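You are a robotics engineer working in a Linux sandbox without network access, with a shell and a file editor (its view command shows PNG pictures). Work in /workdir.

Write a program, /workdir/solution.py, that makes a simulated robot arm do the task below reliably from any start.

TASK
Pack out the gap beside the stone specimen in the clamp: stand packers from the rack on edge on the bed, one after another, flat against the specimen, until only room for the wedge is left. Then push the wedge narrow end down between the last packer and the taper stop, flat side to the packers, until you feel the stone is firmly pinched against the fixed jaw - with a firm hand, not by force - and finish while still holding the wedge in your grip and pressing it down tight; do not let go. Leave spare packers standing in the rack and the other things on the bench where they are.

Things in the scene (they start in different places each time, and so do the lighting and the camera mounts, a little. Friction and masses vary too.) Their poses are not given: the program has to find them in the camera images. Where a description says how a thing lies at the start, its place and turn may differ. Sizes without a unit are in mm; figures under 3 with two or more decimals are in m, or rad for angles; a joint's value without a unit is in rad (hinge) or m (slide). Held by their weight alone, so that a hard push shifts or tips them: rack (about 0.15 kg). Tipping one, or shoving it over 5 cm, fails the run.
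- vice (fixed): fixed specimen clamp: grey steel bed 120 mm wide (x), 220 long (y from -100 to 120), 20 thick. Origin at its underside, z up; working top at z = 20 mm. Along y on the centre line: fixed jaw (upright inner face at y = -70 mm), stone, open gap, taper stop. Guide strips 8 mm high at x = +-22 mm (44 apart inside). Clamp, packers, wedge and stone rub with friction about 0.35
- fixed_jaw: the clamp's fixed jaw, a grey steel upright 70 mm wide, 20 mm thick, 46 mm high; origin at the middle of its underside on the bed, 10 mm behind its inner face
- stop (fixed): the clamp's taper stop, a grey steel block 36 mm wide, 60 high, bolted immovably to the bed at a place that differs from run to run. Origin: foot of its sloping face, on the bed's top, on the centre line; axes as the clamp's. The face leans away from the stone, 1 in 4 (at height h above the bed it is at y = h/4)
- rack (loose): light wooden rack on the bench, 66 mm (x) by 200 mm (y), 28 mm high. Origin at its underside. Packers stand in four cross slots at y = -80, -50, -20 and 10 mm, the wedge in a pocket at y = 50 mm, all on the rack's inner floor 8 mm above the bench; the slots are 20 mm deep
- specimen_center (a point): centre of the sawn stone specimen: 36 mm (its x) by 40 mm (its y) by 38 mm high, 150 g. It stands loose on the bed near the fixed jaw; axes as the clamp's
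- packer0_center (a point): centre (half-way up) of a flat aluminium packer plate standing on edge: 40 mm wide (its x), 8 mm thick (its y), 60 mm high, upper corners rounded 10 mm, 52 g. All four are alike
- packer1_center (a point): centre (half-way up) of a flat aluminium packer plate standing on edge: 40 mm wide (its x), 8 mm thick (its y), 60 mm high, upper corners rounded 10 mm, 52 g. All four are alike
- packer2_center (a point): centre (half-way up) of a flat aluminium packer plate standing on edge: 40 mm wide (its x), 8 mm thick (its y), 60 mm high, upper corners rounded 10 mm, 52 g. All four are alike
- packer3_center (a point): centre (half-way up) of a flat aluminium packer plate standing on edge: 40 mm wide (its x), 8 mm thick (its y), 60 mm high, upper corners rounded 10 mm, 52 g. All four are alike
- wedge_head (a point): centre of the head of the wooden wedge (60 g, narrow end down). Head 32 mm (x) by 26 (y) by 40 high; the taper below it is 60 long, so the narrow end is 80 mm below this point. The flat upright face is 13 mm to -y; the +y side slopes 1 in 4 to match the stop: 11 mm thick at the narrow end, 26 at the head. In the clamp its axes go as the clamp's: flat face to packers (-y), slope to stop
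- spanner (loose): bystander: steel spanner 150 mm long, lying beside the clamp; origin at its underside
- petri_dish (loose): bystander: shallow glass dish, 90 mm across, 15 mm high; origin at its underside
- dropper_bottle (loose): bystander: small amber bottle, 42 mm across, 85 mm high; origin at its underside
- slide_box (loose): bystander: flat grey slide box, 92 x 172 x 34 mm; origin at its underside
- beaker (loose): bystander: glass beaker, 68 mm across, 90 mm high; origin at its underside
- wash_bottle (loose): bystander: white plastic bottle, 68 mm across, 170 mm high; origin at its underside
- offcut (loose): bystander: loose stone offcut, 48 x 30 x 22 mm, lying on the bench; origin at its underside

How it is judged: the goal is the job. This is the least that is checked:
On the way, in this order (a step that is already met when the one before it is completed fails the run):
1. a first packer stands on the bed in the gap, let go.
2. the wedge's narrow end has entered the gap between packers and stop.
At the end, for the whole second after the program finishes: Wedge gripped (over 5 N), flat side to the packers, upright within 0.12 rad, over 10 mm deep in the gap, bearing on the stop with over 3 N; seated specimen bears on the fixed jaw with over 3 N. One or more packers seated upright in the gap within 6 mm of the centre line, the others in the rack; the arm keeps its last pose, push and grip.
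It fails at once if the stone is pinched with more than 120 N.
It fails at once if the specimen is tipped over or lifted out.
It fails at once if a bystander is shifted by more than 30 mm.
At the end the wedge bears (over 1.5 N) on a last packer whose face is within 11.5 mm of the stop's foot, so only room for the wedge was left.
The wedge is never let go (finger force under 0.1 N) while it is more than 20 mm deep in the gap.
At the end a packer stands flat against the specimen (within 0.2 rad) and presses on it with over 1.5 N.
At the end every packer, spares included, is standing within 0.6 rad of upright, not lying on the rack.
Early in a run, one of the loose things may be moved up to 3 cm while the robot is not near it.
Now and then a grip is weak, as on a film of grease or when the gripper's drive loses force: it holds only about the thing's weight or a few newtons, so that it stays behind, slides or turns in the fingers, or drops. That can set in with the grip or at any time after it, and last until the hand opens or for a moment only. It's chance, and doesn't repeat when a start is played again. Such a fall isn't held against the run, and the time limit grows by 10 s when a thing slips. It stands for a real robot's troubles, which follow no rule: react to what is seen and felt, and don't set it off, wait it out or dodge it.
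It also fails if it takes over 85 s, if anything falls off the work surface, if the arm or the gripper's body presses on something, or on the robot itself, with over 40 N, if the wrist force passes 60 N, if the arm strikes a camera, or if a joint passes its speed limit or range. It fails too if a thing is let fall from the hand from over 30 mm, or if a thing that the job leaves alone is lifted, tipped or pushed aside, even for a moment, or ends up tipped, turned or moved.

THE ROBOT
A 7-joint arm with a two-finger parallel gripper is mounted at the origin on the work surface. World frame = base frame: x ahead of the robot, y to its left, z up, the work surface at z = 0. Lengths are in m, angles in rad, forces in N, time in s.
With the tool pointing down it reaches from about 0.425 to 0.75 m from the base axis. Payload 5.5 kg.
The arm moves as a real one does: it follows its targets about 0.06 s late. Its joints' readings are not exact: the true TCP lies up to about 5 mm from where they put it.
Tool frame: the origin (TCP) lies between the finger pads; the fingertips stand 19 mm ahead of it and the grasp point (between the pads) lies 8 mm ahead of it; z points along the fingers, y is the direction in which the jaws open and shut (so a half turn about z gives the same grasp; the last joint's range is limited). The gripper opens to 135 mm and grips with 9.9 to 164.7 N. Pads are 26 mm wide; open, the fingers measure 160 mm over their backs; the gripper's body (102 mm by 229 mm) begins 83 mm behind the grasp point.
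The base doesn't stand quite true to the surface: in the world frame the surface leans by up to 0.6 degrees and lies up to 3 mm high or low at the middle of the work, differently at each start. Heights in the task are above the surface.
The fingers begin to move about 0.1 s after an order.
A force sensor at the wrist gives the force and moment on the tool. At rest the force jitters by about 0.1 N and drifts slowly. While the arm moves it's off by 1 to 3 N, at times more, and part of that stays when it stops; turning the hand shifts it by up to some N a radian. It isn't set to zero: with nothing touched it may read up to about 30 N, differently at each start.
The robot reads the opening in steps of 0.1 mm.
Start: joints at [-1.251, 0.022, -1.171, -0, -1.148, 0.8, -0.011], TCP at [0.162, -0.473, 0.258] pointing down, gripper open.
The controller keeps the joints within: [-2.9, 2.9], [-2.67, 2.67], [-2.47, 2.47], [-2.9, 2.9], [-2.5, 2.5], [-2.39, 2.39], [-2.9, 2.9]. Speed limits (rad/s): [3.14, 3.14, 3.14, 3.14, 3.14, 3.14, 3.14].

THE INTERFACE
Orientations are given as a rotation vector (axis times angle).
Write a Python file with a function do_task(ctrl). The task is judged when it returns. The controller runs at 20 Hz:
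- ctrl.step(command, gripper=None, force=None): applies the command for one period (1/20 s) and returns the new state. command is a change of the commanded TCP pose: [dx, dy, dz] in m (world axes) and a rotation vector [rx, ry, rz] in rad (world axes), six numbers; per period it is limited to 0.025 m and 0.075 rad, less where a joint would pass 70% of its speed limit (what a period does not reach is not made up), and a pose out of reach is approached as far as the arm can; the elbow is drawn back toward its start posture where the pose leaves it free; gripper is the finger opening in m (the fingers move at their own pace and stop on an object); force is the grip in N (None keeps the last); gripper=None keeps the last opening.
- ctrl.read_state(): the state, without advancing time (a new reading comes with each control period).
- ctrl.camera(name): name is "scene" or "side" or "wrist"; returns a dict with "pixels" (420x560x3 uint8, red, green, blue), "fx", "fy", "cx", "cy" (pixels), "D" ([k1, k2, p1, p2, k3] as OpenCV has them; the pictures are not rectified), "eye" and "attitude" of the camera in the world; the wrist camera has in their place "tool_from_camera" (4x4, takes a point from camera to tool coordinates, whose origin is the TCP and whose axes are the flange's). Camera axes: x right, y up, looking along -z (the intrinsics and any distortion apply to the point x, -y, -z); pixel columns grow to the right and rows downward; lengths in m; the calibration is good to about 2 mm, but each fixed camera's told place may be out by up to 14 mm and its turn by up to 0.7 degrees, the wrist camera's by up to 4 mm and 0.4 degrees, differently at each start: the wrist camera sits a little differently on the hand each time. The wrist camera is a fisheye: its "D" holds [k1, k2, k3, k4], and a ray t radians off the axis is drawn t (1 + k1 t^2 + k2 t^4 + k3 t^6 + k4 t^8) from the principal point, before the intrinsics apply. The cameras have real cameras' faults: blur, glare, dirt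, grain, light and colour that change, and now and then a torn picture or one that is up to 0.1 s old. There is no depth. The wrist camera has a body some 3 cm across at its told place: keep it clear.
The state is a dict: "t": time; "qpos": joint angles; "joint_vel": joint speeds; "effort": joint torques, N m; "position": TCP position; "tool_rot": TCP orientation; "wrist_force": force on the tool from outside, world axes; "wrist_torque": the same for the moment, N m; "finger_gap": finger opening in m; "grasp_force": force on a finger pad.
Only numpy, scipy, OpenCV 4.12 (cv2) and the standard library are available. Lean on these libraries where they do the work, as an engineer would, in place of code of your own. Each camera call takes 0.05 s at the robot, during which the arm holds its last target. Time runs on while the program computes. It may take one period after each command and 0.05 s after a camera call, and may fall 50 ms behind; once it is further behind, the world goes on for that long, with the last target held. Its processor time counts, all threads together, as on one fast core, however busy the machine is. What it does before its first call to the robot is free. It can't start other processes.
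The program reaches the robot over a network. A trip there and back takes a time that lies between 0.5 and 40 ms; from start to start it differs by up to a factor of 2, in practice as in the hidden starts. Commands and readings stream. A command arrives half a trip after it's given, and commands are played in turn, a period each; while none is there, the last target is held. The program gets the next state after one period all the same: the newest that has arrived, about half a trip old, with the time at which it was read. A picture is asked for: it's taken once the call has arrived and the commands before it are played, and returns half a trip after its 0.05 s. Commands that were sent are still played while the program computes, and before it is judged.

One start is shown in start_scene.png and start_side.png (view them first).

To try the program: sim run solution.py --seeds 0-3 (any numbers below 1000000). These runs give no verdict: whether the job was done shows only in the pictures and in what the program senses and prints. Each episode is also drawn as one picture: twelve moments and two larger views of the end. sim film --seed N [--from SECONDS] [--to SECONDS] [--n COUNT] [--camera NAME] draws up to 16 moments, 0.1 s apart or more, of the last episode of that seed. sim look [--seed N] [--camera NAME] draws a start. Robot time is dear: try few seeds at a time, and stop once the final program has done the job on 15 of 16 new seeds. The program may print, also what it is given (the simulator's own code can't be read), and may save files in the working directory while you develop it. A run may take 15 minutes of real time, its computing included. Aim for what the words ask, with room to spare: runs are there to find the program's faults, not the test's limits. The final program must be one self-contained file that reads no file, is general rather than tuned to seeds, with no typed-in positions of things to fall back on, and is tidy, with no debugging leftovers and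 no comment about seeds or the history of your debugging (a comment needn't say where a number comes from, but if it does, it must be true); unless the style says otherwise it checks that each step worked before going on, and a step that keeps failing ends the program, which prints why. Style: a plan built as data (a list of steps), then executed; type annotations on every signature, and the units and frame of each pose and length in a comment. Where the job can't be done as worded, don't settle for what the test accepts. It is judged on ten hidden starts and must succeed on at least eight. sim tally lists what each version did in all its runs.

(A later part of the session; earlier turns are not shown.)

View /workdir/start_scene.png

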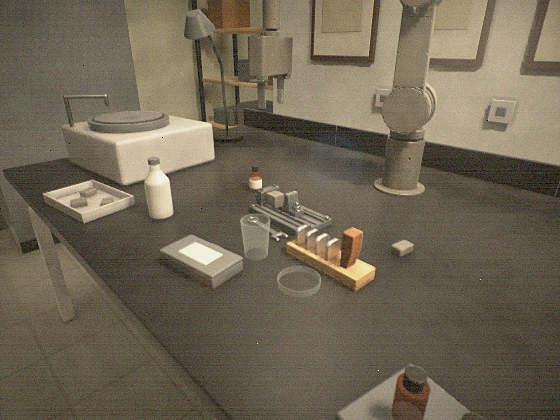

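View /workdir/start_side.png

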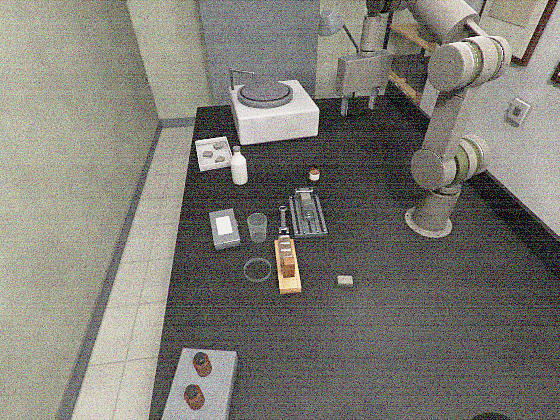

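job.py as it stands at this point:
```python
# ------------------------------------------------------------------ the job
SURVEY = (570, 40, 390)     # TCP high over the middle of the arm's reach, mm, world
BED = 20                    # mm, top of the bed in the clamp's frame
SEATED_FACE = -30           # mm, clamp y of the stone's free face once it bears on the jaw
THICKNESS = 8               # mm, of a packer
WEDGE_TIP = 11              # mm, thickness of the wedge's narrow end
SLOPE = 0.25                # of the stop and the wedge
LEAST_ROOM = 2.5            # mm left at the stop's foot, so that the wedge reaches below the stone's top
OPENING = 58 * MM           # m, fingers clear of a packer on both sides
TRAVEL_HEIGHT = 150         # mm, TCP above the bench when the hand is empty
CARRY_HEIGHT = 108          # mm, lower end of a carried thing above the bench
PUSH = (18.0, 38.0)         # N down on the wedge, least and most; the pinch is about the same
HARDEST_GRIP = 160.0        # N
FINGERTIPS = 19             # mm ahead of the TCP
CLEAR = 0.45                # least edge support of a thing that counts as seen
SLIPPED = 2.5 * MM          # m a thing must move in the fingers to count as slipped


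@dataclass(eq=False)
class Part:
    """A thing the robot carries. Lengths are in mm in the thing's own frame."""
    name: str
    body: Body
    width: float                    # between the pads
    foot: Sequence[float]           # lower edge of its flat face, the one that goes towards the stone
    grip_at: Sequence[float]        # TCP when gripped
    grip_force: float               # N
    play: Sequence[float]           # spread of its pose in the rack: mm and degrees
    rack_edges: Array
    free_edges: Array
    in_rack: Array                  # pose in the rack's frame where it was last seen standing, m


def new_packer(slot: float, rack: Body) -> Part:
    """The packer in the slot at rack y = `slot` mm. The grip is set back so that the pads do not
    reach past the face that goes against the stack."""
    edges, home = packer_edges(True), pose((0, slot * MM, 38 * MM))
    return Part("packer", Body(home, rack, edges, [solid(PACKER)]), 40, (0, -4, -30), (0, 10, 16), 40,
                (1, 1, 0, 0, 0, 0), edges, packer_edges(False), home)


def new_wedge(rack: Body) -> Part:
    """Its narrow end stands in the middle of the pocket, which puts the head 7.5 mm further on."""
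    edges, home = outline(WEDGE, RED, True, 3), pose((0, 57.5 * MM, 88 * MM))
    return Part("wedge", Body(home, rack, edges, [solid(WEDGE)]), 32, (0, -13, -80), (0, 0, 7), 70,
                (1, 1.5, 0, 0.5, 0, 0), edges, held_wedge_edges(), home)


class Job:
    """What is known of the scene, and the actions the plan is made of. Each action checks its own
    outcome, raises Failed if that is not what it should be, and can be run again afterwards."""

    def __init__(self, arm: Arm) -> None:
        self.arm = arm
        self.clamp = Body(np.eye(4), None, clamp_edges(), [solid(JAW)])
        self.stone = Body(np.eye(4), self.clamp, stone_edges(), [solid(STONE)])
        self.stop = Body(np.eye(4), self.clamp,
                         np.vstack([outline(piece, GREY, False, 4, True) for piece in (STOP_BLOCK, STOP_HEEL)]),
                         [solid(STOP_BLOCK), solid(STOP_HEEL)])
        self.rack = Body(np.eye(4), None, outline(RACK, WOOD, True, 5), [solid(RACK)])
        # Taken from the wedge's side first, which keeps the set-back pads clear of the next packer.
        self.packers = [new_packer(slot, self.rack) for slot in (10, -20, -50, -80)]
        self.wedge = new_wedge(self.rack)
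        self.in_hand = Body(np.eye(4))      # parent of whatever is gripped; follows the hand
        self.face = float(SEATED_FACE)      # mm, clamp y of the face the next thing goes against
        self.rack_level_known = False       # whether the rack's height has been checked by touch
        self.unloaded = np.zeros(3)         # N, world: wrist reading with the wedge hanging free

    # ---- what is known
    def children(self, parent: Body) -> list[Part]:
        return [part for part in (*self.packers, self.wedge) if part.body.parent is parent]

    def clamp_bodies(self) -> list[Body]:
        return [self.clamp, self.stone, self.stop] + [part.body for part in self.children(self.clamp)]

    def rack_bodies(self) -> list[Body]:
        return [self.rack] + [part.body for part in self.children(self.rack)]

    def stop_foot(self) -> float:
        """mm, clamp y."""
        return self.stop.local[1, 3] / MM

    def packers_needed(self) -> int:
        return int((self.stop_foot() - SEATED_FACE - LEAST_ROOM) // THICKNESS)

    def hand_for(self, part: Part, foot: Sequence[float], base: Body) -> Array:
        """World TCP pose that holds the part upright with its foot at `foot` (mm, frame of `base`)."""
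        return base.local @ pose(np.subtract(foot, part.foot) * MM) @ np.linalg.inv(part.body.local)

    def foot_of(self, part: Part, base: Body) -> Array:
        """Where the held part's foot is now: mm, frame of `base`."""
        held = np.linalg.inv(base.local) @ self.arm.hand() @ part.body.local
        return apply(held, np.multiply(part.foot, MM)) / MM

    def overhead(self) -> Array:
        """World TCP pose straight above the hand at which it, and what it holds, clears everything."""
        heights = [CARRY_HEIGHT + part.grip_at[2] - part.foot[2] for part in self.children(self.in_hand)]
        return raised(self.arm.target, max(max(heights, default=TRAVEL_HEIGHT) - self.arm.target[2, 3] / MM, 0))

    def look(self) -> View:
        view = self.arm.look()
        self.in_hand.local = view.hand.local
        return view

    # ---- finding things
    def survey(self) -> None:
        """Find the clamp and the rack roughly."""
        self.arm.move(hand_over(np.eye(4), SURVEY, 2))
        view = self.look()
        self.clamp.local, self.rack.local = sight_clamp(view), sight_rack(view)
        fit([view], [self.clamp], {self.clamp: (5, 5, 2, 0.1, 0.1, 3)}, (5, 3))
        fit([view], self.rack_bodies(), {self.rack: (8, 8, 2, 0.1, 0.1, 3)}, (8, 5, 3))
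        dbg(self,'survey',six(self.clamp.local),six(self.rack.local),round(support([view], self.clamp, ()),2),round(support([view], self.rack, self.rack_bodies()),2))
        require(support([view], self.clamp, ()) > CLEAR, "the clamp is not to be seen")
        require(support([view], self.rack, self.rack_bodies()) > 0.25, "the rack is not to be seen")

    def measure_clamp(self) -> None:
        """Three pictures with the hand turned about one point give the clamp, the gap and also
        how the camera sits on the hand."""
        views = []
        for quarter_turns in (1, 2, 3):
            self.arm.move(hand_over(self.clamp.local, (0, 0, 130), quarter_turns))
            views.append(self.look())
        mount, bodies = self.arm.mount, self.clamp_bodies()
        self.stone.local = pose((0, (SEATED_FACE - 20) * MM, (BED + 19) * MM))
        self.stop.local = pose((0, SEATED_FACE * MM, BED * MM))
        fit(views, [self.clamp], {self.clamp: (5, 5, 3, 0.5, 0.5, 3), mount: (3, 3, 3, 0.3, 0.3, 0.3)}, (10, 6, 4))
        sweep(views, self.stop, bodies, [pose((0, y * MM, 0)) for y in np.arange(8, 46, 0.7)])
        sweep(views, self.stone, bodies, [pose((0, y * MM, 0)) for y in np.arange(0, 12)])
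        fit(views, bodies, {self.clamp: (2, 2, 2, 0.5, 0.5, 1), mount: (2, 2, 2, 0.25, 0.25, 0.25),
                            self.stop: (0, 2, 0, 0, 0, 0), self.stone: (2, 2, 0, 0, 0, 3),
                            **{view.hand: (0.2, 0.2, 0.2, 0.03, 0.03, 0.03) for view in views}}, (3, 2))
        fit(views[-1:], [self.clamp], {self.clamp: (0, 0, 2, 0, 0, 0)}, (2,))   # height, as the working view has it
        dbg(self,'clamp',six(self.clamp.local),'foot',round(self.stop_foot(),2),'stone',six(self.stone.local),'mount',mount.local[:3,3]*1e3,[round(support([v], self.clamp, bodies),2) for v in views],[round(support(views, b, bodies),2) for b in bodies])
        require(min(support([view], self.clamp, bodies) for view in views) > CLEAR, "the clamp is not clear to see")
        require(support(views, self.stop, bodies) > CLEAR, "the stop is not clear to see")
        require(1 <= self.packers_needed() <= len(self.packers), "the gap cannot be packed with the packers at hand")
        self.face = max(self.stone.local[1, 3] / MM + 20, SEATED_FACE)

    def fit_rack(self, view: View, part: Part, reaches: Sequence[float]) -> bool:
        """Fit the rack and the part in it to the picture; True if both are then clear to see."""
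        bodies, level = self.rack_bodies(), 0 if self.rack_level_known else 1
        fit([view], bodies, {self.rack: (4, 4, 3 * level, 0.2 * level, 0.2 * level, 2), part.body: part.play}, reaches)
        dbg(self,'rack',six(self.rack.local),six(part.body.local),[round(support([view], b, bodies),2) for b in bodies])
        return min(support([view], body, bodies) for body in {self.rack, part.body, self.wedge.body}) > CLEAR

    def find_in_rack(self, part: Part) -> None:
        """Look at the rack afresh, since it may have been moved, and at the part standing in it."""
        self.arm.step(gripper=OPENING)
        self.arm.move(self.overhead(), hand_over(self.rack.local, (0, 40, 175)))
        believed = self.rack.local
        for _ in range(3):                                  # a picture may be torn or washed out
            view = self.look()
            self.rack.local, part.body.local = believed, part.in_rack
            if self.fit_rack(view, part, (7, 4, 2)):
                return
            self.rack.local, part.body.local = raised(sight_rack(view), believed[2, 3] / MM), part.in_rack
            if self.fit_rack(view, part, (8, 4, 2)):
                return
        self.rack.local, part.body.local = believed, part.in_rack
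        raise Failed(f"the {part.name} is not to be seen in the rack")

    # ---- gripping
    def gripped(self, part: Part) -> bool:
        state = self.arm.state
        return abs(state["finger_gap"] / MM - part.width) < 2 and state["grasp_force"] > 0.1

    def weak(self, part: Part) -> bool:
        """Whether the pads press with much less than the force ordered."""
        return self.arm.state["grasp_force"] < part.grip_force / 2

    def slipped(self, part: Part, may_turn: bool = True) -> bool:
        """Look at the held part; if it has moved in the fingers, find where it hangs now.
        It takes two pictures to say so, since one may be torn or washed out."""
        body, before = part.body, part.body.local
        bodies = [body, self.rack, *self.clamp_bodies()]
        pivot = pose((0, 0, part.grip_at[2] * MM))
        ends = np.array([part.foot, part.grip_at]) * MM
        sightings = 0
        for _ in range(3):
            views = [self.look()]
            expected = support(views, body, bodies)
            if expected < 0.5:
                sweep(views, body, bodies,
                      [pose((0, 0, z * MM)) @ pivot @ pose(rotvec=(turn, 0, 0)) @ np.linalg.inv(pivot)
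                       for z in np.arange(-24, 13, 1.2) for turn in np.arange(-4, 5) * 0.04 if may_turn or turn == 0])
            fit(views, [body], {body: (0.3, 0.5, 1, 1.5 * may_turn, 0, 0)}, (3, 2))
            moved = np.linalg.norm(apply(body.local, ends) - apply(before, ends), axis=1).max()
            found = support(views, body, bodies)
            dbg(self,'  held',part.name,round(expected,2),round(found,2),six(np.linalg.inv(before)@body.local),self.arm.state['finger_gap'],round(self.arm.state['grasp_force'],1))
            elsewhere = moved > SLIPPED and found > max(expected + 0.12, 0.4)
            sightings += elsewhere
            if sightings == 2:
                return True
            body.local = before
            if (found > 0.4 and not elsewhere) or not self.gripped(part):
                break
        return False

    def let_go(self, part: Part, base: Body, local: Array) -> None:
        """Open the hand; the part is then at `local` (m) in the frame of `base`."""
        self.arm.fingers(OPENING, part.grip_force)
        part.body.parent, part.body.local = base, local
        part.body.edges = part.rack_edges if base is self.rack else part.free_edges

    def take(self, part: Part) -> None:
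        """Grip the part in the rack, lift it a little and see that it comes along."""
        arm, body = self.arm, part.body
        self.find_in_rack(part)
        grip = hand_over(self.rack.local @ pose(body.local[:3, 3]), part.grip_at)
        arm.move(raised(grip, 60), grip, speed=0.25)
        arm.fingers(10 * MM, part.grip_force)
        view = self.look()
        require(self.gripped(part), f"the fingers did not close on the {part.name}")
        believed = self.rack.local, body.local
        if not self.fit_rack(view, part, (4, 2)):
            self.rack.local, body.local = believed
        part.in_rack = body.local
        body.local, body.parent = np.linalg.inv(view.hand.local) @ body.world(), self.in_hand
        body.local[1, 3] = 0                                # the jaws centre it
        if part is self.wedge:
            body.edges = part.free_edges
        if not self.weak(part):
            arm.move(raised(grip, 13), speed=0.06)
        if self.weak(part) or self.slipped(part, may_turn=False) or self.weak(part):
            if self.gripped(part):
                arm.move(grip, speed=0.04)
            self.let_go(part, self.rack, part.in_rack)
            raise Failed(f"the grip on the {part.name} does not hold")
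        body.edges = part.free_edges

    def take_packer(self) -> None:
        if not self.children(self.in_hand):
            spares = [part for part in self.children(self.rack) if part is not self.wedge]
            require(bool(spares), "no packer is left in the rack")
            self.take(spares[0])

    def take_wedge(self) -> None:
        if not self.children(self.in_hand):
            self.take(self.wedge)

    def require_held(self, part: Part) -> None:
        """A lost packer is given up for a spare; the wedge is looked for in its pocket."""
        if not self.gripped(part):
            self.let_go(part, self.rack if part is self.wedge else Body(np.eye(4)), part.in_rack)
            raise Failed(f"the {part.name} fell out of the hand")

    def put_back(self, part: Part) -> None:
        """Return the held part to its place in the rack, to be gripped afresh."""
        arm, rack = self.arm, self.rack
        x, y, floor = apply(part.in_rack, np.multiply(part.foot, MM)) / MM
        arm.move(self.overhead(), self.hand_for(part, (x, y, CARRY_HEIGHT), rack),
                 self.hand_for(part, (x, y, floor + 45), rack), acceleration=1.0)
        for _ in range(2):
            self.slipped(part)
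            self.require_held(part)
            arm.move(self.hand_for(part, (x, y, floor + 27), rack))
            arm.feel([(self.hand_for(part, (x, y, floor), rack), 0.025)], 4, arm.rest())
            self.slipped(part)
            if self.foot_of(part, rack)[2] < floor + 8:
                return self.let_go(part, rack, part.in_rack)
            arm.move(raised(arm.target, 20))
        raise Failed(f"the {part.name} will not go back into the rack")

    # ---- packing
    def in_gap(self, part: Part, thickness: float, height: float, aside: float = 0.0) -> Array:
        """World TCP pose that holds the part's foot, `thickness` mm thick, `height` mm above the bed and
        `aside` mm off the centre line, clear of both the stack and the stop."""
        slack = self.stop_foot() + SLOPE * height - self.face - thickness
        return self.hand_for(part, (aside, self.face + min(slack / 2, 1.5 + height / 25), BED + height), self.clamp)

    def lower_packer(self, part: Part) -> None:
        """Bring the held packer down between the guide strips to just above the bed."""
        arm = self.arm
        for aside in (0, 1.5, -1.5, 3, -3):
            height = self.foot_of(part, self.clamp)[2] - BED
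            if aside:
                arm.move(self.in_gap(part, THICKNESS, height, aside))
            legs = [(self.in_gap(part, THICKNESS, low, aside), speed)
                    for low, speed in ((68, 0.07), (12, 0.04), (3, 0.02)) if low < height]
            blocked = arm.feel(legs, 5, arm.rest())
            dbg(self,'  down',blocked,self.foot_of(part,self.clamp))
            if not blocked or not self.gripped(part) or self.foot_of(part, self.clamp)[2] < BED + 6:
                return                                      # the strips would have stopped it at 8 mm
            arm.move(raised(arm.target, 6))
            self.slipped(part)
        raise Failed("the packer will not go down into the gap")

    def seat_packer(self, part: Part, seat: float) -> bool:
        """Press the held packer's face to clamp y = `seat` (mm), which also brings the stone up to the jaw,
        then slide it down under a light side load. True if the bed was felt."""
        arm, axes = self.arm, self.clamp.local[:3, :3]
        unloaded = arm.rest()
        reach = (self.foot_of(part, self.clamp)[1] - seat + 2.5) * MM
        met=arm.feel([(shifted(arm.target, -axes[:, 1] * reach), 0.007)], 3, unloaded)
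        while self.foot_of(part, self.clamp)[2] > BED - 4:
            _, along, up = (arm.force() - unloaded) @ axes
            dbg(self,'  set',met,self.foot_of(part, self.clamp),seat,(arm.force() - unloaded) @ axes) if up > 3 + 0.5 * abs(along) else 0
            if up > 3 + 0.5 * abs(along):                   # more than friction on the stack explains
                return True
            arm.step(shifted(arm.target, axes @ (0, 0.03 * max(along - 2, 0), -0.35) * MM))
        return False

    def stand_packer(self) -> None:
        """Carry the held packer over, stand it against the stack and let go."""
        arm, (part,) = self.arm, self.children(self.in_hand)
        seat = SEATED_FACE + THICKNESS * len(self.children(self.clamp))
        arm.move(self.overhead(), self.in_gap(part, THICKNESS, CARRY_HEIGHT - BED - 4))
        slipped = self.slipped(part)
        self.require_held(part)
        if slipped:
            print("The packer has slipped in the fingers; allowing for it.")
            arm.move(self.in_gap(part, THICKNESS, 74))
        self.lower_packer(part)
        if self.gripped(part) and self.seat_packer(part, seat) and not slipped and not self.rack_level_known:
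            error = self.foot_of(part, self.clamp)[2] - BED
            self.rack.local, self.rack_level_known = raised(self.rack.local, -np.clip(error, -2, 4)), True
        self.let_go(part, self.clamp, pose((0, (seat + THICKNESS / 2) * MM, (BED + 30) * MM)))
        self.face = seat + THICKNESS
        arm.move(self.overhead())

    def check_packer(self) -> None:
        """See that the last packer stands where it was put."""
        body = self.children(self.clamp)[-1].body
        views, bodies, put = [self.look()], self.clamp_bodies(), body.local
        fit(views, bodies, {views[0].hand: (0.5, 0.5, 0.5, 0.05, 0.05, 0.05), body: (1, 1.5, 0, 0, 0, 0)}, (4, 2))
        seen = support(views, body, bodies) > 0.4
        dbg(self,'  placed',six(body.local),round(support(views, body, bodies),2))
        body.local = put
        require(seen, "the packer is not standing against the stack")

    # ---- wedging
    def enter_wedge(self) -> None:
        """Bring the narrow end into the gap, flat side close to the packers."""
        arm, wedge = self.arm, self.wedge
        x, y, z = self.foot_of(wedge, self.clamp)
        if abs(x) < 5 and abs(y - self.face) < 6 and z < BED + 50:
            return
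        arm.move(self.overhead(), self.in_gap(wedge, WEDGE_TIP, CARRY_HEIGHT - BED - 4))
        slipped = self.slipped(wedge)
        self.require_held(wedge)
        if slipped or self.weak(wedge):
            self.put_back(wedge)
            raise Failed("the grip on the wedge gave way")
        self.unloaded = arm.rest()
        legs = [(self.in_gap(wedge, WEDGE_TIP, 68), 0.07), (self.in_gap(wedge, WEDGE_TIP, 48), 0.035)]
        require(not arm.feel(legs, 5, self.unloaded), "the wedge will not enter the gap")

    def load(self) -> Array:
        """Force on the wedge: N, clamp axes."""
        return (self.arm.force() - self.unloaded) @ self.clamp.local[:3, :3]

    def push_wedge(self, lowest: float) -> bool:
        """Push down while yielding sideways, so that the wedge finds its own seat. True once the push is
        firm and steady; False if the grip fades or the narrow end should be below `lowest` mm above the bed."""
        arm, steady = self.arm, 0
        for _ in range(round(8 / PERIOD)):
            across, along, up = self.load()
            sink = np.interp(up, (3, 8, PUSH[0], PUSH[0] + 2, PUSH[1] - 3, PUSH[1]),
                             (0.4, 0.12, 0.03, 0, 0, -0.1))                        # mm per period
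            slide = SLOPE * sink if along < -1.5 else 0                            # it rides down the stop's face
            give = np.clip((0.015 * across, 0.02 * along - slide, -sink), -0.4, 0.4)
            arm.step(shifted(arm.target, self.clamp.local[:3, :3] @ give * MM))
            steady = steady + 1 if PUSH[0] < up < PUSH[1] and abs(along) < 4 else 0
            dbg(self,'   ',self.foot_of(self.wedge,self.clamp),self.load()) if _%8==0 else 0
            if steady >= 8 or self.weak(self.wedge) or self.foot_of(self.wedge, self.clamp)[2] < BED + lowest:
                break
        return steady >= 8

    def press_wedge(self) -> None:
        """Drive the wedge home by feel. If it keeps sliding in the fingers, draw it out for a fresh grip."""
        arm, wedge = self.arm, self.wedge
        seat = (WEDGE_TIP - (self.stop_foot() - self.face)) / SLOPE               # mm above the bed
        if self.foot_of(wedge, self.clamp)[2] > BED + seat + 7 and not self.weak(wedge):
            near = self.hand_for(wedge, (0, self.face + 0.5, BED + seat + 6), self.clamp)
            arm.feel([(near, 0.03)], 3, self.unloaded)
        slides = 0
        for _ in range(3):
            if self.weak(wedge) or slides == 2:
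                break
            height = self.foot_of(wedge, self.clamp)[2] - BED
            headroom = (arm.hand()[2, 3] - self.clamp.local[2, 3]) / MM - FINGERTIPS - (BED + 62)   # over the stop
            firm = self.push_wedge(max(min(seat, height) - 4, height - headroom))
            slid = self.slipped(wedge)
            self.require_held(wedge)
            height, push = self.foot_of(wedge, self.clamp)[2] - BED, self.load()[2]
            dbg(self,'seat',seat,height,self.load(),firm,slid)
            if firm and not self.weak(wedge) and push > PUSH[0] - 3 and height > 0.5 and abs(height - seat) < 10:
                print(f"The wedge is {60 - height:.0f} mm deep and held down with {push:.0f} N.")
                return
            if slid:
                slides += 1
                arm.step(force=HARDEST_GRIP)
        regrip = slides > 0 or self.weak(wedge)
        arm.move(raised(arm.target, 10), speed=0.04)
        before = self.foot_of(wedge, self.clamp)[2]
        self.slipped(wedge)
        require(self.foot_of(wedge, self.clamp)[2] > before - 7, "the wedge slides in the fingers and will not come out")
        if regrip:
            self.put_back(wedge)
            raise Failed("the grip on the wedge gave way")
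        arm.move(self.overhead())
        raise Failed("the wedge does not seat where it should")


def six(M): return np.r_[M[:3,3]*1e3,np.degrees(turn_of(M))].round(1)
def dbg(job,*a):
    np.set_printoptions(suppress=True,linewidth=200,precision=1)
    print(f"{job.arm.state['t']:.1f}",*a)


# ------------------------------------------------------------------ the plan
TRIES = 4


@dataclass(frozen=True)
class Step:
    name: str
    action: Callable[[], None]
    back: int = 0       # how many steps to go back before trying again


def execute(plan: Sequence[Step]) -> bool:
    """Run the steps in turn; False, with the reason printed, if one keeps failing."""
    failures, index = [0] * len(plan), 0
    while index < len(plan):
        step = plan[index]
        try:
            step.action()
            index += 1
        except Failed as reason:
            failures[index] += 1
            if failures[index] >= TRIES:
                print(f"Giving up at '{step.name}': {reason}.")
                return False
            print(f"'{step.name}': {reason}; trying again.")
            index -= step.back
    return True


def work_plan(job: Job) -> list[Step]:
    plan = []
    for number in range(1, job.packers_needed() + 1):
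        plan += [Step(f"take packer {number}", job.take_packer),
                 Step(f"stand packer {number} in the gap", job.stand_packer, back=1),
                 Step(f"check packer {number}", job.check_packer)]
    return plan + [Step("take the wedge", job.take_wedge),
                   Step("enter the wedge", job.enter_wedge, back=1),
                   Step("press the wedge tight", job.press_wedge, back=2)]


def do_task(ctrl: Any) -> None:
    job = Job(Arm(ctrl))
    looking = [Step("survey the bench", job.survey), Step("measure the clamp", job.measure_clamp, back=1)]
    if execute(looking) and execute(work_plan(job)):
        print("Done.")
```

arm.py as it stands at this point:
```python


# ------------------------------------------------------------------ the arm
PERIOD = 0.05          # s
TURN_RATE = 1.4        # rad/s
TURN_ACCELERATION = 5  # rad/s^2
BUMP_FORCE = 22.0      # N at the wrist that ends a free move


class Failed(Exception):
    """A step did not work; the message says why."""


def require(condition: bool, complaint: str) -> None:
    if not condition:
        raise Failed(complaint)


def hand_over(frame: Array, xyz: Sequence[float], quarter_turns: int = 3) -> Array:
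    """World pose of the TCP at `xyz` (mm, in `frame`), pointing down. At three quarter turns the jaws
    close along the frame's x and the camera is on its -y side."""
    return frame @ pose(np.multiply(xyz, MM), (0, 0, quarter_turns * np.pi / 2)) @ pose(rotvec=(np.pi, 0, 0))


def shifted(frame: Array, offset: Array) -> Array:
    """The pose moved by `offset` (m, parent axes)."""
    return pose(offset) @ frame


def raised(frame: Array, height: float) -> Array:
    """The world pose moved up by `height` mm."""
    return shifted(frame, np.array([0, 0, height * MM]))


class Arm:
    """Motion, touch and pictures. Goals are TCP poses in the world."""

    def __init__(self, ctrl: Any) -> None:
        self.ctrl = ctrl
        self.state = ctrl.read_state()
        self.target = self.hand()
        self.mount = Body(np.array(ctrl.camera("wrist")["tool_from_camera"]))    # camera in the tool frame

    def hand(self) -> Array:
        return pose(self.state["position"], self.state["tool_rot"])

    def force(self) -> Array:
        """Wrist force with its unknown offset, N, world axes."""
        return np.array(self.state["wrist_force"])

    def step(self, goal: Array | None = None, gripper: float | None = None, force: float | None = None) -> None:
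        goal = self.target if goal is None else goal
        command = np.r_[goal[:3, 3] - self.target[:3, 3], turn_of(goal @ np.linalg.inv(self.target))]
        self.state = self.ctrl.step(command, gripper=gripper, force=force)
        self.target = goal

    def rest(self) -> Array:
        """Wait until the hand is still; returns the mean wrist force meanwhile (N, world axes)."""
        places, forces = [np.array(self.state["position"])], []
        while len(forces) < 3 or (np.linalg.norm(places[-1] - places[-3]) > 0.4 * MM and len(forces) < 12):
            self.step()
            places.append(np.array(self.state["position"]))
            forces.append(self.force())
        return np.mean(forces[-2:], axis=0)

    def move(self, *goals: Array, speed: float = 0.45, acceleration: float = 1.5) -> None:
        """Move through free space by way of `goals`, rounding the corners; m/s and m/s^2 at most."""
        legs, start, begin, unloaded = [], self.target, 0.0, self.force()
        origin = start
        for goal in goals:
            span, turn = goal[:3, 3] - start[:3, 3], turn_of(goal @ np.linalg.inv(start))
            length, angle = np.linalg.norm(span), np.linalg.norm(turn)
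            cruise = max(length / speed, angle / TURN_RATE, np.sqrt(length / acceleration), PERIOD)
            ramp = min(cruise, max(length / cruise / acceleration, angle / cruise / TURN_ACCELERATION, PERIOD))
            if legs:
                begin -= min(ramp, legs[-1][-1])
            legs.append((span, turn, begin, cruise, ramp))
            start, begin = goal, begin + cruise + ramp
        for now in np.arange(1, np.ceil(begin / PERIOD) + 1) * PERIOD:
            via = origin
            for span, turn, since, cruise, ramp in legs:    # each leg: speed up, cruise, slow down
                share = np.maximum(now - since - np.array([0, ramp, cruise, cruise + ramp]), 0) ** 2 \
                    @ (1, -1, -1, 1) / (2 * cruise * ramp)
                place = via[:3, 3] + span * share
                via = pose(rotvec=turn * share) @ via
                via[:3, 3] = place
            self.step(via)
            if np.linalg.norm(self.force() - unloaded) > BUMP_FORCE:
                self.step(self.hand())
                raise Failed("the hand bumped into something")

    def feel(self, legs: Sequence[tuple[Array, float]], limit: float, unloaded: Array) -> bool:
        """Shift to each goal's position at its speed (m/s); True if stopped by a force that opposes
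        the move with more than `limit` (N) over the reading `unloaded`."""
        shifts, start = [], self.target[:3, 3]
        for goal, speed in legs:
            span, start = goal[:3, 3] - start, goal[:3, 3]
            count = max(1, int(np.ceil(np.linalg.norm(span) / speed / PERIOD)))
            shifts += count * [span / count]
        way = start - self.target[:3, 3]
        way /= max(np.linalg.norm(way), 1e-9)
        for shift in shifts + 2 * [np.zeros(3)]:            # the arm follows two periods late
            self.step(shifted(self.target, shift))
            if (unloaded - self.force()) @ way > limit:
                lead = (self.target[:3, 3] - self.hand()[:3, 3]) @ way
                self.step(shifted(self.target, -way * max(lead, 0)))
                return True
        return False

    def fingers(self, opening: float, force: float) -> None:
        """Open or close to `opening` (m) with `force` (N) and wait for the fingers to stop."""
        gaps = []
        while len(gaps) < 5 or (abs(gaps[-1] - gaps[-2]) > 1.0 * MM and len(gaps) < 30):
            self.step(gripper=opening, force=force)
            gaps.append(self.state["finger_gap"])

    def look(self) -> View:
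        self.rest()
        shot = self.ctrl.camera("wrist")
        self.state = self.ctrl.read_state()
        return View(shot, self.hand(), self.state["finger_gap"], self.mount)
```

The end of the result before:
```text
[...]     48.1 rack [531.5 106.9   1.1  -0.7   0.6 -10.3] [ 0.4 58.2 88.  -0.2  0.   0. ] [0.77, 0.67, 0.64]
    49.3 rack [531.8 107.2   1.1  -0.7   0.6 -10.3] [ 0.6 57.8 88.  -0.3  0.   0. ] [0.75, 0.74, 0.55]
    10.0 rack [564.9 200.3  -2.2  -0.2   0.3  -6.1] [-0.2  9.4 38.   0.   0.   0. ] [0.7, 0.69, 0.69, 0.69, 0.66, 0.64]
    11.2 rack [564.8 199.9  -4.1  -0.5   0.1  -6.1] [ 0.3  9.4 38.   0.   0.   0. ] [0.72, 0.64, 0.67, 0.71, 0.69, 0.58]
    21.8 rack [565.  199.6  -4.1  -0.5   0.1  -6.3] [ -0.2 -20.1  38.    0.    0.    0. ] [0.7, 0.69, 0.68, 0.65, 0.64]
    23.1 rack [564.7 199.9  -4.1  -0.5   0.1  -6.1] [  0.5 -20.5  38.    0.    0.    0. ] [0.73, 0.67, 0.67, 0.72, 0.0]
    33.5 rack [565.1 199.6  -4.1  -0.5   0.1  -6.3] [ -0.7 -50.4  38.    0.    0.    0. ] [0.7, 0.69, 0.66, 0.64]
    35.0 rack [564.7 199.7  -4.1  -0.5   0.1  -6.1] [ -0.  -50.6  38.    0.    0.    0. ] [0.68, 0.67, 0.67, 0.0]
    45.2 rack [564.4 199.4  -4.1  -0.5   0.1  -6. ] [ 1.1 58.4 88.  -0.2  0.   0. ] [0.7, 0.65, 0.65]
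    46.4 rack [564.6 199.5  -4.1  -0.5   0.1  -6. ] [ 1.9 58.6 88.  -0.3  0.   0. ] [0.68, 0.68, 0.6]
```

```bash
cd /workdir; python3 - <<'E'
s=open('job.py').read()
def rep(a,b):
    global s
    assert s.count(a)==1,(a,s.count(a)); s=s.replace(a,b)
def between(a,b,new):
    global s
    i=s.index(a);j=s.index(b,i);s=s[:i]+new+s[j:]
rep("PUSH = (18.0, 38.0)","PUSH = (20.0, 38.0)")
rep("< part.grip_force / 2","< 0.75 * part.grip_force")
rep("for body in {self.rack, part.body, self.wedge.body}) > CLEAR","for body in (self.rack, part.body)) > CLEAR")
between("        self.arm.move(self.overhead(), hand_over(self.rack.local, (0, 40, 175)))","    # ---- gripping",'''        believed = self.rack.local
        for height in (175, 175, 240):                      # a picture may be torn or washed out
            self.arm.move(self.overhead(), hand_over(believed, (0, 40, height)))
            view = self.look()
            for afresh in (False, True):
                self.rack.local = raised(sight_rack(view), believed[2, 3] / MM) if afresh else believed
                part.body.local = part.in_rack
                # The wedge tells a true fit from one that is a whole slot out.
                if self.fit_rack(view, part, (8, 4, 2)) and support([view], self.wedge.body, self.rack_bodies()) > CLEAR:
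                    return
        self.rack.local, part.body.local = believed, part.in_rack
        raise Failed(f"the {part.name} is not to be seen in the rack")

''')
rep("""(5, 5, 2, 0.1, 0.1, 3)}, (5, 3))
""","""(5, 5, 2, 0.1, 0.1, 3)}, (5, 3))
        sweep([view], self.clamp, (), [pose((0, y * MM, 0)) for y in np.arange(-24, 25)])    # along its stripes
""")
rep("""        require(1 <= self""","""        require(support(views, self.stone, bodies) > CLEAR, "the stone is not clear to see")
        require(1 <= self""")
rep("""        while self.foot_of(part, self.clamp)[2] > BED - 4:
""","""        for _ in range(round(3 / PERIOD)):
""")
rep("""                return True
            arm.step(shifted(arm.target, axes""","""                return True
            if self.foot_of(part, self.clamp)[2] < BED - 4:  # it is down, and sliding in a weak grip
                break
            arm.step(shifted(arm.target, axes""")
between("        regrip = slides > 0","def six(",'''        regrip = slides > 0 or self.weak(wedge)
        self.loosen_wedge()
        if regrip:
            self.put_back(wedge)
            raise Failed("the grip on the wedge gave way")
        arm.move(self.overhead())
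        raise Failed("the wedge does not seat where it should")

    def loosen_wedge(self) -> None:
        """Lift the wedge a little. If it stays behind, go back down so as not to let go of it."""
        arm, wedge, start = self.arm, self.wedge, self.arm.hand()
        before = self.foot_of(wedge, self.clamp)[2]
        arm.move(raised(start, 10), speed=0.04)
        if self.slipped(wedge) and self.foot_of(wedge, self.clamp)[2] < before + 3:
            arm.feel([(start, 0.02)], 10, self.unloaded)
            self.slipped(wedge)
            raise Failed("the wedge slides in the fingers and will not come out")


''')
open('job.py','w').write(s)
E
cat > inj1.py <<'E'

# fault injection: rack belief one slot out, clamp belief 3 mm aside for first packer, faked force loss in press
_mc=Job.measure_clamp
def mc(self):
    _mc(self); self.rack.local=self.rack.local@pose((0.004,0.029,0)); self._C=self.clamp.local; self.clamp.local=self._C@pose((0.0032,0,0))
Job.measure_clamp=mc
_cp=Job.check_packer
def cp(self):
    self.clamp.local=self._C; _cp(self)
Job.check_packer=cp
_weak=Job.weak; _st={'done':False,'on':False}
def weak(self,part):
    if part is self.wedge and part.body.parent is self.in_hand and not _st['done'] and self.foot_of(part,self.clamp)[2]<BED+60 and abs(self.foot_of(part,self.clamp)[1])<40 and self.load()[2]>6: _st['on']=True
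    if _st['on'] and part.body.parent is self.rack: _st.update(on=False,done=True)
    return _st['on'] or _weak(self,part)
Job.weak=weak
_lg=Job.let_go
def lg(self,part,base,local):
    _lg(self,part,base,local)
    if _st['on']: _st.update(on=False,done=True)
Job.let_go=lg
E
cat > inj2.py <<'E'

# fault injection: rack belief out the other way; wedge really slides on the first grip (lightest grip, harder push)
_mc=Job.measure_clamp
def mc(self):
    _mc(self); self.rack.local=self.rack.local@pose((-0.012,-0.027,0))
Job.measure_clamp=mc
_pw=Job.press_wedge; _n=[0]
def pw(self):
    global PUSH,HARDEST_GRIP
    _n[0]+=1; keep=PUSH,HARDEST_GRIP
    if _n[0]==1: self.wedge.grip_force=10; self.arm.step(force=10); HARDEST_GRIP=10; PUSH=(30,40)
    try: _pw(self)
    finally: PUSH,HARDEST_GRIP=keep; self.wedge.grip_force=70
Job.press_wedge=pw
E
cat vis.py arm.py job.py inj1.py rec.py > dev1.py; cat vis.py arm.py job.py inj2.py rec.py > dev2.py; sim run dev1.py --seeds 17; sim run dev2.py --seeds 20
```

```text
seed 17: ran (37.81 s, 1.12 s of it while the program computed)
  peaks (forces smoothed over 0.04 s; joint_speed as a share of its limit): {'wrist_N': 21.26, 'joint_speed': 0.45}
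  printed:
    2.2 survey [ 510.9 -265.7   -0.6    0.    -0.    -5.8] [478.  243.8   0.1   0.    0.   16. ] 0.81 0.35
    8.5 clamp [ 514.4 -264.6   -0.3    0.5    0.    -5.7] foot -9.03 stone [  0.2 -48.4  39.    0.    0.    0.4] mount [  90.5    6.8 -175.5] [0.84, 0.82, 0.78] [0.82, 0.82, 0.65]
    10.8 rack [471.  271.4   5.3  -0.   -0.1  17.1] [-0.   9.4 38.   0.   0.   0. ] [0.51, 0.13, 0.73, 0.69, 0.68, 0.11]
    10.8 rack [479.7 243.1   5.5   0.1   0.3  16.8] [-0.2  9.7 38.   0.   0.   0. ] [0.71, 0.73, 0.68, 0.68, 0.76, 0.63]
    12.5 rack [479.7 243.2   3.5  -0.1   0.3  16.8] [-0.1  9.9 38.   0.   0.   0. ] [0.77, 0.65, 0.65, 0.72, 0.73, 0.67]
    13.5   held packer 0.62 0.62 [ 0.1  0.  -0.2  0.   0.  -0. ] 0.039449 40.0
    15.9   held packer 0.74 0.74 [ 0.   0.1 -0.3  0.   0.  -0. ] 0.039449 40.0
    18.2   down True [  0.2 -26.9  27. ]
    19.0   held packer 0.69 0.69 [ 0.1 -0.  -0.   0.   0.  -0. ] 0.039449 40.0
    19.9   down True [  1.6 -27.6  27.1]
    'stand packer 1 in the gap': the hand bumped into something; trying again.
    21.4   held packer 0.74 0.74 [ 0.   0.2 -0.4  0.1  0.   0. ] 0.039449 40.0
    23.7   down True [  0.2 -26.9  27. ]
    24.5   held packer 0.74 0.73 [ 0.1  0.1 -0.5 -0.2  0.  -0. ] 0.039449 40.0
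    25.4   down True [  1.7 -27.6  27.1]
    'stand packer 1 in the gap': the hand bumped into something; trying again.
    26.8   held packer 0.75 0.75 [ 0.1  0.1 -0.4  0.   0.  -0. ] 0.039449 40.0
    29.1   down True [  0.2 -26.9  27.1]
    29.9   held packer 0.73 0.73 [ 0.1  0.1 -0.5 -0.1  0.   0. ] 0.039449 40.0
    30.8   down True [  1.8 -27.6  27.1]
    'stand packer 1 in the gap': the hand bumped into something; trying again.
    32.3   held packer 0.75 0.75 [ 0.1  0.1 -0.4  0.1  0.  -0. ] 0.039449 40.0
    34.6   down True [  0.2 -26.9  27. ]
    35.4   held packer 0.74 0.74 [ 0.1  0.1 -0.6 -0.2  0.  -0. ] 0.039449 40.0
    36.3   down True [  1.4 -27.5  27.1]
    Giving up at 'stand packer 1 in the gap': the hand bumped into something.
    saved /workdir/d/r2209004.pkl
seed 17 drawn, picture: /workdir/pics/film_23_17.png
1 run
seed 20: ran (65.81 s, 2.28 s of it while the program computed)
  peaks (forces smoothed over 0.04 s; joint_speed as a share of its limit): {'wrist_N': 26.98, 'joint_speed': 0.45}
  printed:
    2.1 survey [ 430.4 -165.9    1.7   -0.    -0.     0.6] [641.4 206.1  -0.9  -0.   -0.1 -14.6] 0.82 0.74
    7.9 clamp [ 428.8 -164.9    1.2   -0.3   -0.2    0.7] foot -15.55 stone [  1.6 -48.6  39.    0.    0.    0. ] mount [  92.4    5.  -176.3] [0.83, 0.82, 0.78] [0.81, 0.86, 0.64]
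    10.3 rack [620.7 182.4   1.1  -0.   -0.1 -13.3] [ 0.4  9.7 38.   0.   0.   0. ] [0.01, 0.34, 0.35, 0.4, 0.04, 0.07]
    10.3 rack [639.6 207.8   0.8  -0.4  -0.  -14.9] [-0.5  9.5 38.   0.   0.   0. ] [0.75, 0.69, 0.67, 0.66, 0.69, 0.7]
    11.8 rack [640.  208.2  -0.6  -0.6  -0.2 -14.8] [ 0.5  9.9 38.   0.   0.   0. ] [0.74, 0.55, 0.65, 0.67, 0.69, 0.48]
    'take packer 1': the grip on the packer does not hold; trying again.
    13.4 rack [639.8 207.6   0.6  -0.9  -0.2 -15. ] [ 0.5  9.7 38.   0.   0.   0. ] [0.76, 0.69, 0.64, 0.68, 0.7, 0.67]
    14.7 rack [639.9 207.7  -0.8  -1.   -0.4 -14.9] [ 1.4  9.6 38.   0.   0.   0. ] [0.75, 0.55, 0.65, 0.66, 0.69, 0.52]
    15.7   held packer 0.5 0.51 [ 0.2 -0.1  0.1 -0.  -0.   0. ] 0.039449 40.0
    17.9   held packer 0.64 0.65 [ 0.2  0.4 -0.3  0.7 -0.   0. ] 0.039449 40.0
    20.4   down False [  0.  -27.3  23.4]
    22.1   set True [ -0.  -29.2  19.5] -30 [-2.7  0.  17.6]
    23.6   placed [  0.2 -25.3  50.    0.    0.    0. ] 0.81
    25.7 rack [640.2 207.1  -0.3  -1.   -0.4 -15. ] [ 0.3 58.  88.   0.1  0.   0. ] [0.74, 0.63, 0.67, 0.69, 0.68]
    26.8 rack [640.2 207.5  -0.3  -1.   -0.4 -15.1] [ 1.4 58.2 88.   0.4  0.   0. ] [0.75, 0.65, 0.69, 0.7, 0.66]
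    27.6   held wedge 0.69 0.7 [ 0.  -0.2  0.2 -0.  -0.   0. ] 0.031724 69.7
    29.9   held wedge 0.67 0.7 [ 0.  -0.5  0.1 -0.1 -0.  -0. ] 0.031724 69.7
    32.0     [  0.2 -21.3  44.5] [ 0.   0.1 -0.2]
    32.4     [  0.3 -21.4  41.8] [-0.2  0.2 -0.5]
    32.8     [  0.2 -21.3  38.3] [-0.   0.4  1.3]
    33.2     [  0.2 -21.3  35.3] [0.  0.2 1.1]
    33.6   held wedge 0.05 0.72 [ 0.  -0.2  4.5  1.4 -0.  -0. ] 0.03193 9.5
    34.0   held wedge 0.05 0.73 [ 0.  -0.3  4.6  1.4 -0.  -0. ] 0.03193 9.5
    34.0 seat 18.19734575912249 17.795125885251217 [-0.3  0.1  1. ] False True
    34.3     [  0.2 -19.6  37.8] [-0.2  0.   1.1]
    34.7     [  0.2 -19.6  35.1] [-0.5 -0.1  1.4]
    35.1   held wedge 0.05 0.74 [ 0.  -0.5  6.5 -0.  -0.  -0. ] 0.03193 9.5
    35.5   held wedge 0.1 0.75 [ 0.  -0.3  7.2  0.2 -0.  -0. ] 0.03193 9.5
    35.5 seat 18.19734575912249 19.58780314736014 [2.  0.7 0.1] False True
    36.5   held wedge 0.72 0.73 [-0.  -0.1 -0.1  0.6 -0.  -0. ] 0.03193 9.5
    39.2   held wedge 0.7 0.72 [-0.   0.2 -0.8 -0.  -0.  -0. ] 0.03193 9.5
    41.0   held wedge 0.7 0.72 [ 0.  -0.4  0.4 -0.4 -0.  -0. ] 0.03193 9.5
    'press the wedge tight': the grip on the wedge gave way; trying again.
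    42.7 rack [640.  207.   -0.3  -1.   -0.4 -15.2] [ 2.  59.7 88.   0.6  0.   0. ] [0.75, 0.63, 0.67, 0.69, 0.7]
    43.9 rack [640.2 207.3  -0.3  -1.   -0.4 -15.2] [ 2.5 59.5 88.   0.6  0.   0. ] [0.76, 0.65, 0.71, 0.7, 0.67]
    44.6   held wedge 0.63 0.71 [ 0.  -0.7  0.9 -0.   0.  -0. ] 0.031724 69.9
    46.9   held wedge 0.44 0.72 [ 0.  -0.5  0.  -1.5  0.  -0. ] 0.031724 69.9
    47.4   held wedge 0.43 0.71 [ 0.  -0.5 -0.  -1.6  0.  -0. ] 0.031724 69.9
    50.0   held wedge 0.66 0.66 [ 0.  -0.4  0.8  0.6  0.   0. ] 0.031724 69.9
    51.9   held wedge 0.72 0.73 [ 0.  -0.3  0.7  0.6  0.   0. ] 0.031724 69.9
    'enter the wedge': the grip on the wedge gave way; trying again.
    53.5 rack [642.1 209.7  -0.3  -1.   -0.4 -15.3] [ 0.4 58.7 88.   0.8  0.   0. ] [0.75, 0.63, 0.68, 0.68, 0.68]
    54.6 rack [642.5 210.4  -0.4  -1.   -0.4 -15.2] [ 1.8 58.5 88.   1.   0.   0. ] [0.75, 0.64, 0.7, 0.7, 0.66]
    55.4   held wedge 0.69 0.7 [ 0.  -0.4  0.3 -0.   0.  -0. ] 0.031827 69.4
    57.6   held wedge 0.63 0.69 [ 0.  -0.6  0.3 -0.8 -0.   0. ] 0.031827 69.4
    59.6     [  0.4 -20.7  46.3] [-0.3  5.2 -1.6]
    60.0     [ -0.2 -20.5  45.7] [1.1 4.8 1.1]
    60.4     [ -0.1 -20.3  42.4] [-0.3  3.3  1. ]
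    60.8     [  1.3 -19.8  40. ] [-2.  -5.5  8.8]
    61.2     [  1.6 -20.   39.7] [-3.1 -7.  13.4]
    61.6     [  1.7 -20.1  39.4] [-4.4 -8.2 17.3]
    62.0     [  1.9 -20.6  38.8] [-0.9 -1.4 13.4]
    62.4     [  1.9 -20.8  38.3] [-1.7 -0.8 16.3]
    62.8     [  1.7 -21.   37.9] [-1.2 -0.6 17.4]
    63.2     [  1.5 -21.1  37.6] [-1.3 -0.3 20.8]
    63.6     [  1.5 -21.1  37.5] [-0.2  0.  18.8]
    64.0     [  1.5 -21.2  37.4] [-3.4 -1.2 26.5]
    64.5   held wedge 0.69 0.73 [ 0.  -0.5  0.7  0.9 -0.  -0. ] 0.031724 69.9
    64.5 seat 18.19734575912249 17.275560449220116 [ 0.7  2.2 27.4] True False
    The wedge is 43 mm deep and held down with 27 N.
    Done.
    saved /workdir/d/r2209446.pkl
seed 20 drawn, picture: /workdir/pics/film_24_20.png
1 run
```

```bash
cd /workdir; python3 - <<'E'
def rep(a,b):
    global s
    assert s.count(a)==1,(a,s.count(a)); s=s.replace(a,b)
s=open('arm.py').read()
rep("""        self.target = self.hand()
""","""        self.target = self.hand()
        self.idle_force = self.force()                                           # reading with nothing touched
""")
rep("legs, start, begin, unloaded = [], self.target, 0.0, self.force()\n        origin = start","legs, begin, origin, start = [], 0.0, self.target, self.target\n        harmless = np.array([self.idle_force, self.force()])")
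rep("np.linalg.norm(self.force() - unloaded) > BUMP_FORCE","np.linalg.norm(self.force() - harmless, axis=1).min() > BUMP_FORCE")
open('arm.py','w').write(s)
s=open('job.py').read()
rep("[2] < BED + 6:","[2] < BED + 5:")
rep("""        bodies, level = self.rack_bodies(), 0 if self.rack_level_known else 1
        fit([view], bodies, {self.rack: (4, 4, 3 * level, 0.2 * level, 0.2 * level, 2), part.body: part.play}, reaches)
""","""        bodies = self.rack_bodies()
        bench = pose(self.rack.local[:3, 3], turn_of(self.clamp.local))          # it leans as the clamp does
        self.rack.local = bench @ pose(rotvec=(0, 0, turn_of(np.linalg.inv(bench) @ self.rack.local)[2]))
        fit([view], bodies, {self.rack: (4, 4, 0 if self.rack_level_known else 3, 0, 0, 2), part.body: part.play},
            reaches)
""")
rep("""        slipped = self.slipped(wedge)
        self.require_held(wedge)
        if slipped or self.weak(wedge):
""","""        gripped_as = wedge.body.local
        self.slipped(wedge)
        self.require_held(wedge)
        change = np.linalg.inv(gripped_as) @ wedge.body.local                     # a slight lean is only allowed for
        if self.weak(wedge) or np.linalg.norm(change[:3, 3]) > SLIPPED or np.linalg.norm(turn_of(change)) > 0.07:
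""")
open('job.py','w').write(s)
E
cat > inj3.py <<'E'

# fault injection: hand opens while the first packer is still in its slot after the lift check
_tk=Job.take; _k=[0]
def tk(self,part):
    _tk(self,part); _k[0]+=1
    if _k[0]==1: self.arm.fingers(.046,40); self.arm.move(raised(self.arm.target,35)); self.arm.fingers(.01,40)
Job.take=tk
E
cat vis.py arm.py job.py inj1.py rec.py > dev1.py; cat vis.py arm.py job.py inj3.py rec.py > dev2.py; sim run dev1.py --seeds 17 | grep -v " rack \["; sim run dev2.py --seeds 15
```

```text
seed 17: ran (65.63 s, 1.44 s of it while the program computed)
  peaks (forces smoothed over 0.04 s; joint_speed as a share of its limit): {'wrist_N': 23.0, 'joint_speed': 0.45}
  printed:
    2.2 survey [ 510.9 -265.7   -0.6    0.    -0.    -5.8] [478.  243.8   0.1   0.    0.   16. ] 0.81 0.35
    8.5 clamp [ 514.4 -264.6   -0.3    0.5    0.    -5.7] foot -9.03 stone [  0.2 -48.4  39.    0.    0.    0.4] mount [  90.4    6.8 -175.5] [0.84, 0.82, 0.78] [0.82, 0.82, 0.65]
    13.5   held packer 0.61 0.61 [ 0.1  0.1 -0.2  0.   0.  -0. ] 0.039449 40.0
    15.8   held packer 0.75 0.75 [ 0.1  0.1 -0.4 -0.5  0.  -0. ] 0.039449 40.0
    18.1   down True [  0.4 -26.7  28. ]
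    18.9   held packer 0.72 0.72 [ 0.1  0.  -0.4 -0.5  0.  -0. ] 0.039449 40.0
    19.8   down True [  1.6 -27.8  28. ]
    20.7   held packer 0.73 0.73 [ 0.1  0.1 -0.5 -0.5  0.  -0. ] 0.039449 40.0
    22.0   down False [ -1.1 -27.6  26.5]
    24.1   set True [ -1.1 -29.9  20.5] -30 [-5.1  8.3 12.1]
    25.7   placed [  1.1 -25.4  50.    0.    0.    0. ] 0.81
    31.0   held packer 0.65 0.65 [-0.1  0.1 -0.1 -0.  -0.  -0. ] 0.039552 40.0
    33.3   held packer 0.75 0.75 [ 0.  -0.  -0.6 -0.5 -0.  -0. ] 0.039552 40.0
    35.8   down False [  0.2 -20.3  23.5]
    37.0   set True [ -0.9 -21.6  20. ] -22 [-1.   7.8  9.3]
    38.6   placed [ -2.6 -17.   50.    0.    0.    0. ] 0.78
    43.0   held wedge 0.76 0.76 [ 0.  -0.1  0.2 -0.  -0.   0. ] 0.031724 69.9
    45.5   held wedge 0.71 0.71 [-0.   0.2 -0.5 -0.7 -0.   0. ] 0.031724 69.9
    47.4     [ -0.3 -13.1  50.3] [0.1 3.5 0.7]
    47.8     [ -0.1 -13.3  47.6] [0.1 4.3 1.2]
    48.3   held wedge 0.74 0.73 [-0.   0.  -0.2  0.7  0.   0. ] 0.031724 70.0
    48.3 seat 24.11758797751127 25.769735968368003 [-2.   1.4 12.7] False False
    49.0   held wedge 0.75 0.75 [ 0.  -0.1  0.2  0.6 -0.   0. ] 0.031724 69.9
    51.8   held wedge 0.61 0.71 [-0.   0.2 -0.5 -0.9 -0.   0. ] 0.031724 69.9
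    53.8   held wedge 0.76 0.76 [-0.   0.2 -0.3 -0.6 -0.   0. ] 0.031724 69.9
    'press the wedge tight': the grip on the wedge gave way; trying again.
    57.5   held wedge 0.74 0.75 [-0.   0.3 -0.1 -0.   0.   0. ] 0.031724 69.9
    59.9   held wedge 0.72 0.72 [-0.   0.4 -0.3 -0.7  0.   0. ] 0.031724 69.9
    61.8     [ -0.3 -13.   50.3] [-0.1  4.5  1.4]
    62.2     [  0.3 -13.3  47.6] [0.1 1.3 1.2]
    62.6     [  0.8 -13.6  45.9] [-2.  -2.9 11.7]
    63.0     [  1.  -13.7  45.7] [-2.7 -2.8 16.1]
    63.4     [  1.  -13.9  45.5] [ 0.2 -0.4 18.5]
    63.8     [  1.  -14.   45.3] [-1.1 -0.7 21.5]
    64.3   held wedge 0.74 0.74 [-0.   0.1  0.2  0.7  0.   0. ] 0.031724 69.9
    64.3 seat 24.11758797751127 25.296109284388017 [-0.6 -1.1 21.6] True False
    The wedge is 35 mm deep and held down with 22 N.
    Done.
    saved /workdir/d/r2210192.pkl
seed 17 drawn, picture: /workdir/pics/film_25_17.png
1 run
seed 15: ran (39.81 s, 1.27 s of it while the program computed)
  peaks (forces smoothed over 0.04 s; joint_speed as a share of its limit): {'wrist_N': 23.94, 'joint_speed': 0.45}
  printed:
    2.1 survey [ 493.9 -141.3   -1.7    0.    -0.   -18.7] [493.8 169.2   1.1  -0.   -0.1  14.8] 0.78 0.7
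    8.4 clamp [ 491.5 -136.    -2.1    0.4    0.3  -18.5] foot -14.08 stone [ -0.6 -49.   39.    0.    0.    0.1] mount [  91.4    9.3 -176.5] [0.81, 0.75, 0.79] [0.79, 0.79, 0.62]
    10.6 rack [491.3 175.    4.3   0.5   0.1  15.1] [ 1.1  9.2 38.   0.   0.   0. ] [0.5, 0.57, 0.51, 0.57, 0.31, 0.52]
    11.8 rack [491.1 175.5   2.3   0.5   0.1  14.9] [ 1.3  8.3 38.   0.   0.   0. ] [0.52, 0.53, 0.43, 0.53, 0.25, 0.66]
    12.8   held packer 0.44 0.45 [-0.  -0.3  0.6 -0.  -0.  -0. ] 0.039449 40.0
    15.6   held packer 0.26 0.48 [ -0.   -2.8 -20.5  -9.3  -0.    0. ] 0.009991 0.0
    'stand packer 1 in the gap': the packer fell out of the hand; trying again.
    17.8 rack [491.2 175.2   3.6   0.5   0.1  14.9] [  0.  -20.6  38.    0.    0.    0. ] [0.5, 0.54, 0.53, 0.35, 0.58]
    19.2 rack [491.5 175.3   3.1   0.5   0.1  14.6] [  0.1 -21.2  38.    0.    0.    0. ] [0.52, 0.51, 0.46, 0.51, 0.0]
    20.1   held packer 0.45 0.45 [ 0.1  0.1 -0.9 -0.   0.   0. ] 0.039449 40.0
    21.9   held packer 0.59 0.61 [-0.   0.1 -0.7  0.   0.  -0. ] 0.039449 40.0
    24.4   down False [  0.2 -27.8  23.5]
    25.4   set True [  0.5 -31.   22.8] -30 [-0.6  7.5 10.2]
    27.0   placed [  0.1 -25.5  50.    0.    0.    0. ] 0.75
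    28.9 rack [491.8 174.7   0.3   0.5   0.1  14.8] [-1.6 58.  88.   0.1  0.   0. ] [0.46, 0.46, 0.17, 0.17]
    28.9 rack [488.8 187.1   0.3   0.5   0.1  14.9] [-0.9 57.6 88.  -0.   0.   0. ] [0.35, 0.02, 0.1, 0.1]
    29.7 rack [491.5 175.3   0.3   0.5   0.1  14.7] [-0.2 58.6 88.  -0.5  0.   0. ] [0.47, 0.55, 0.38, 0.6]
    30.9 rack [491.1 175.4   0.3   0.5   0.1  14.6] [ 0.4 58.3 88.  -0.3  0.   0. ] [0.51, 0.62, 0.38, 0.66]
    31.8   held wedge 0.71 0.72 [ 0.  -0.3 -0.  -0.  -0.  -0. ] 0.031724 70.0
    33.8   held wedge 0.6 0.66 [ 0.  -0.7  0.3 -0.1 -0.  -0. ] 0.031724 70.0
    36.1     [  0.2 -21.3  38.7] [0.1 3.5 0.3]
    36.5     [  0.5 -21.3  36.2] [-0.1  3.3  0.8]
    36.9     [  0.3 -21.4  33.1] [-1.5 -1.3 10.7]
    37.3     [  0.4 -21.5  32.8] [-1.9 -5.3 20.2]
    37.7     [  0.4 -21.5  32.7] [-0.6 -6.  23.2]
    38.1     [  0.5 -21.6  32.5] [-1.6 -0.5 23.4]
    38.5   held wedge 0.66 0.7 [ 0.  -0.6  0.5  1.1 -0.  -0. ] 0.031724 70.0
    38.5 seat 12.333136798598403 12.429320709582 [-0.9 -0.7 24.8] True False
    The wedge is 48 mm deep and held down with 25 N.
    Done.
    saved /workdir/d/r2210423.pkl
seed 15 drawn, picture: /workdir/pics/film_26_15.png
1 run
```

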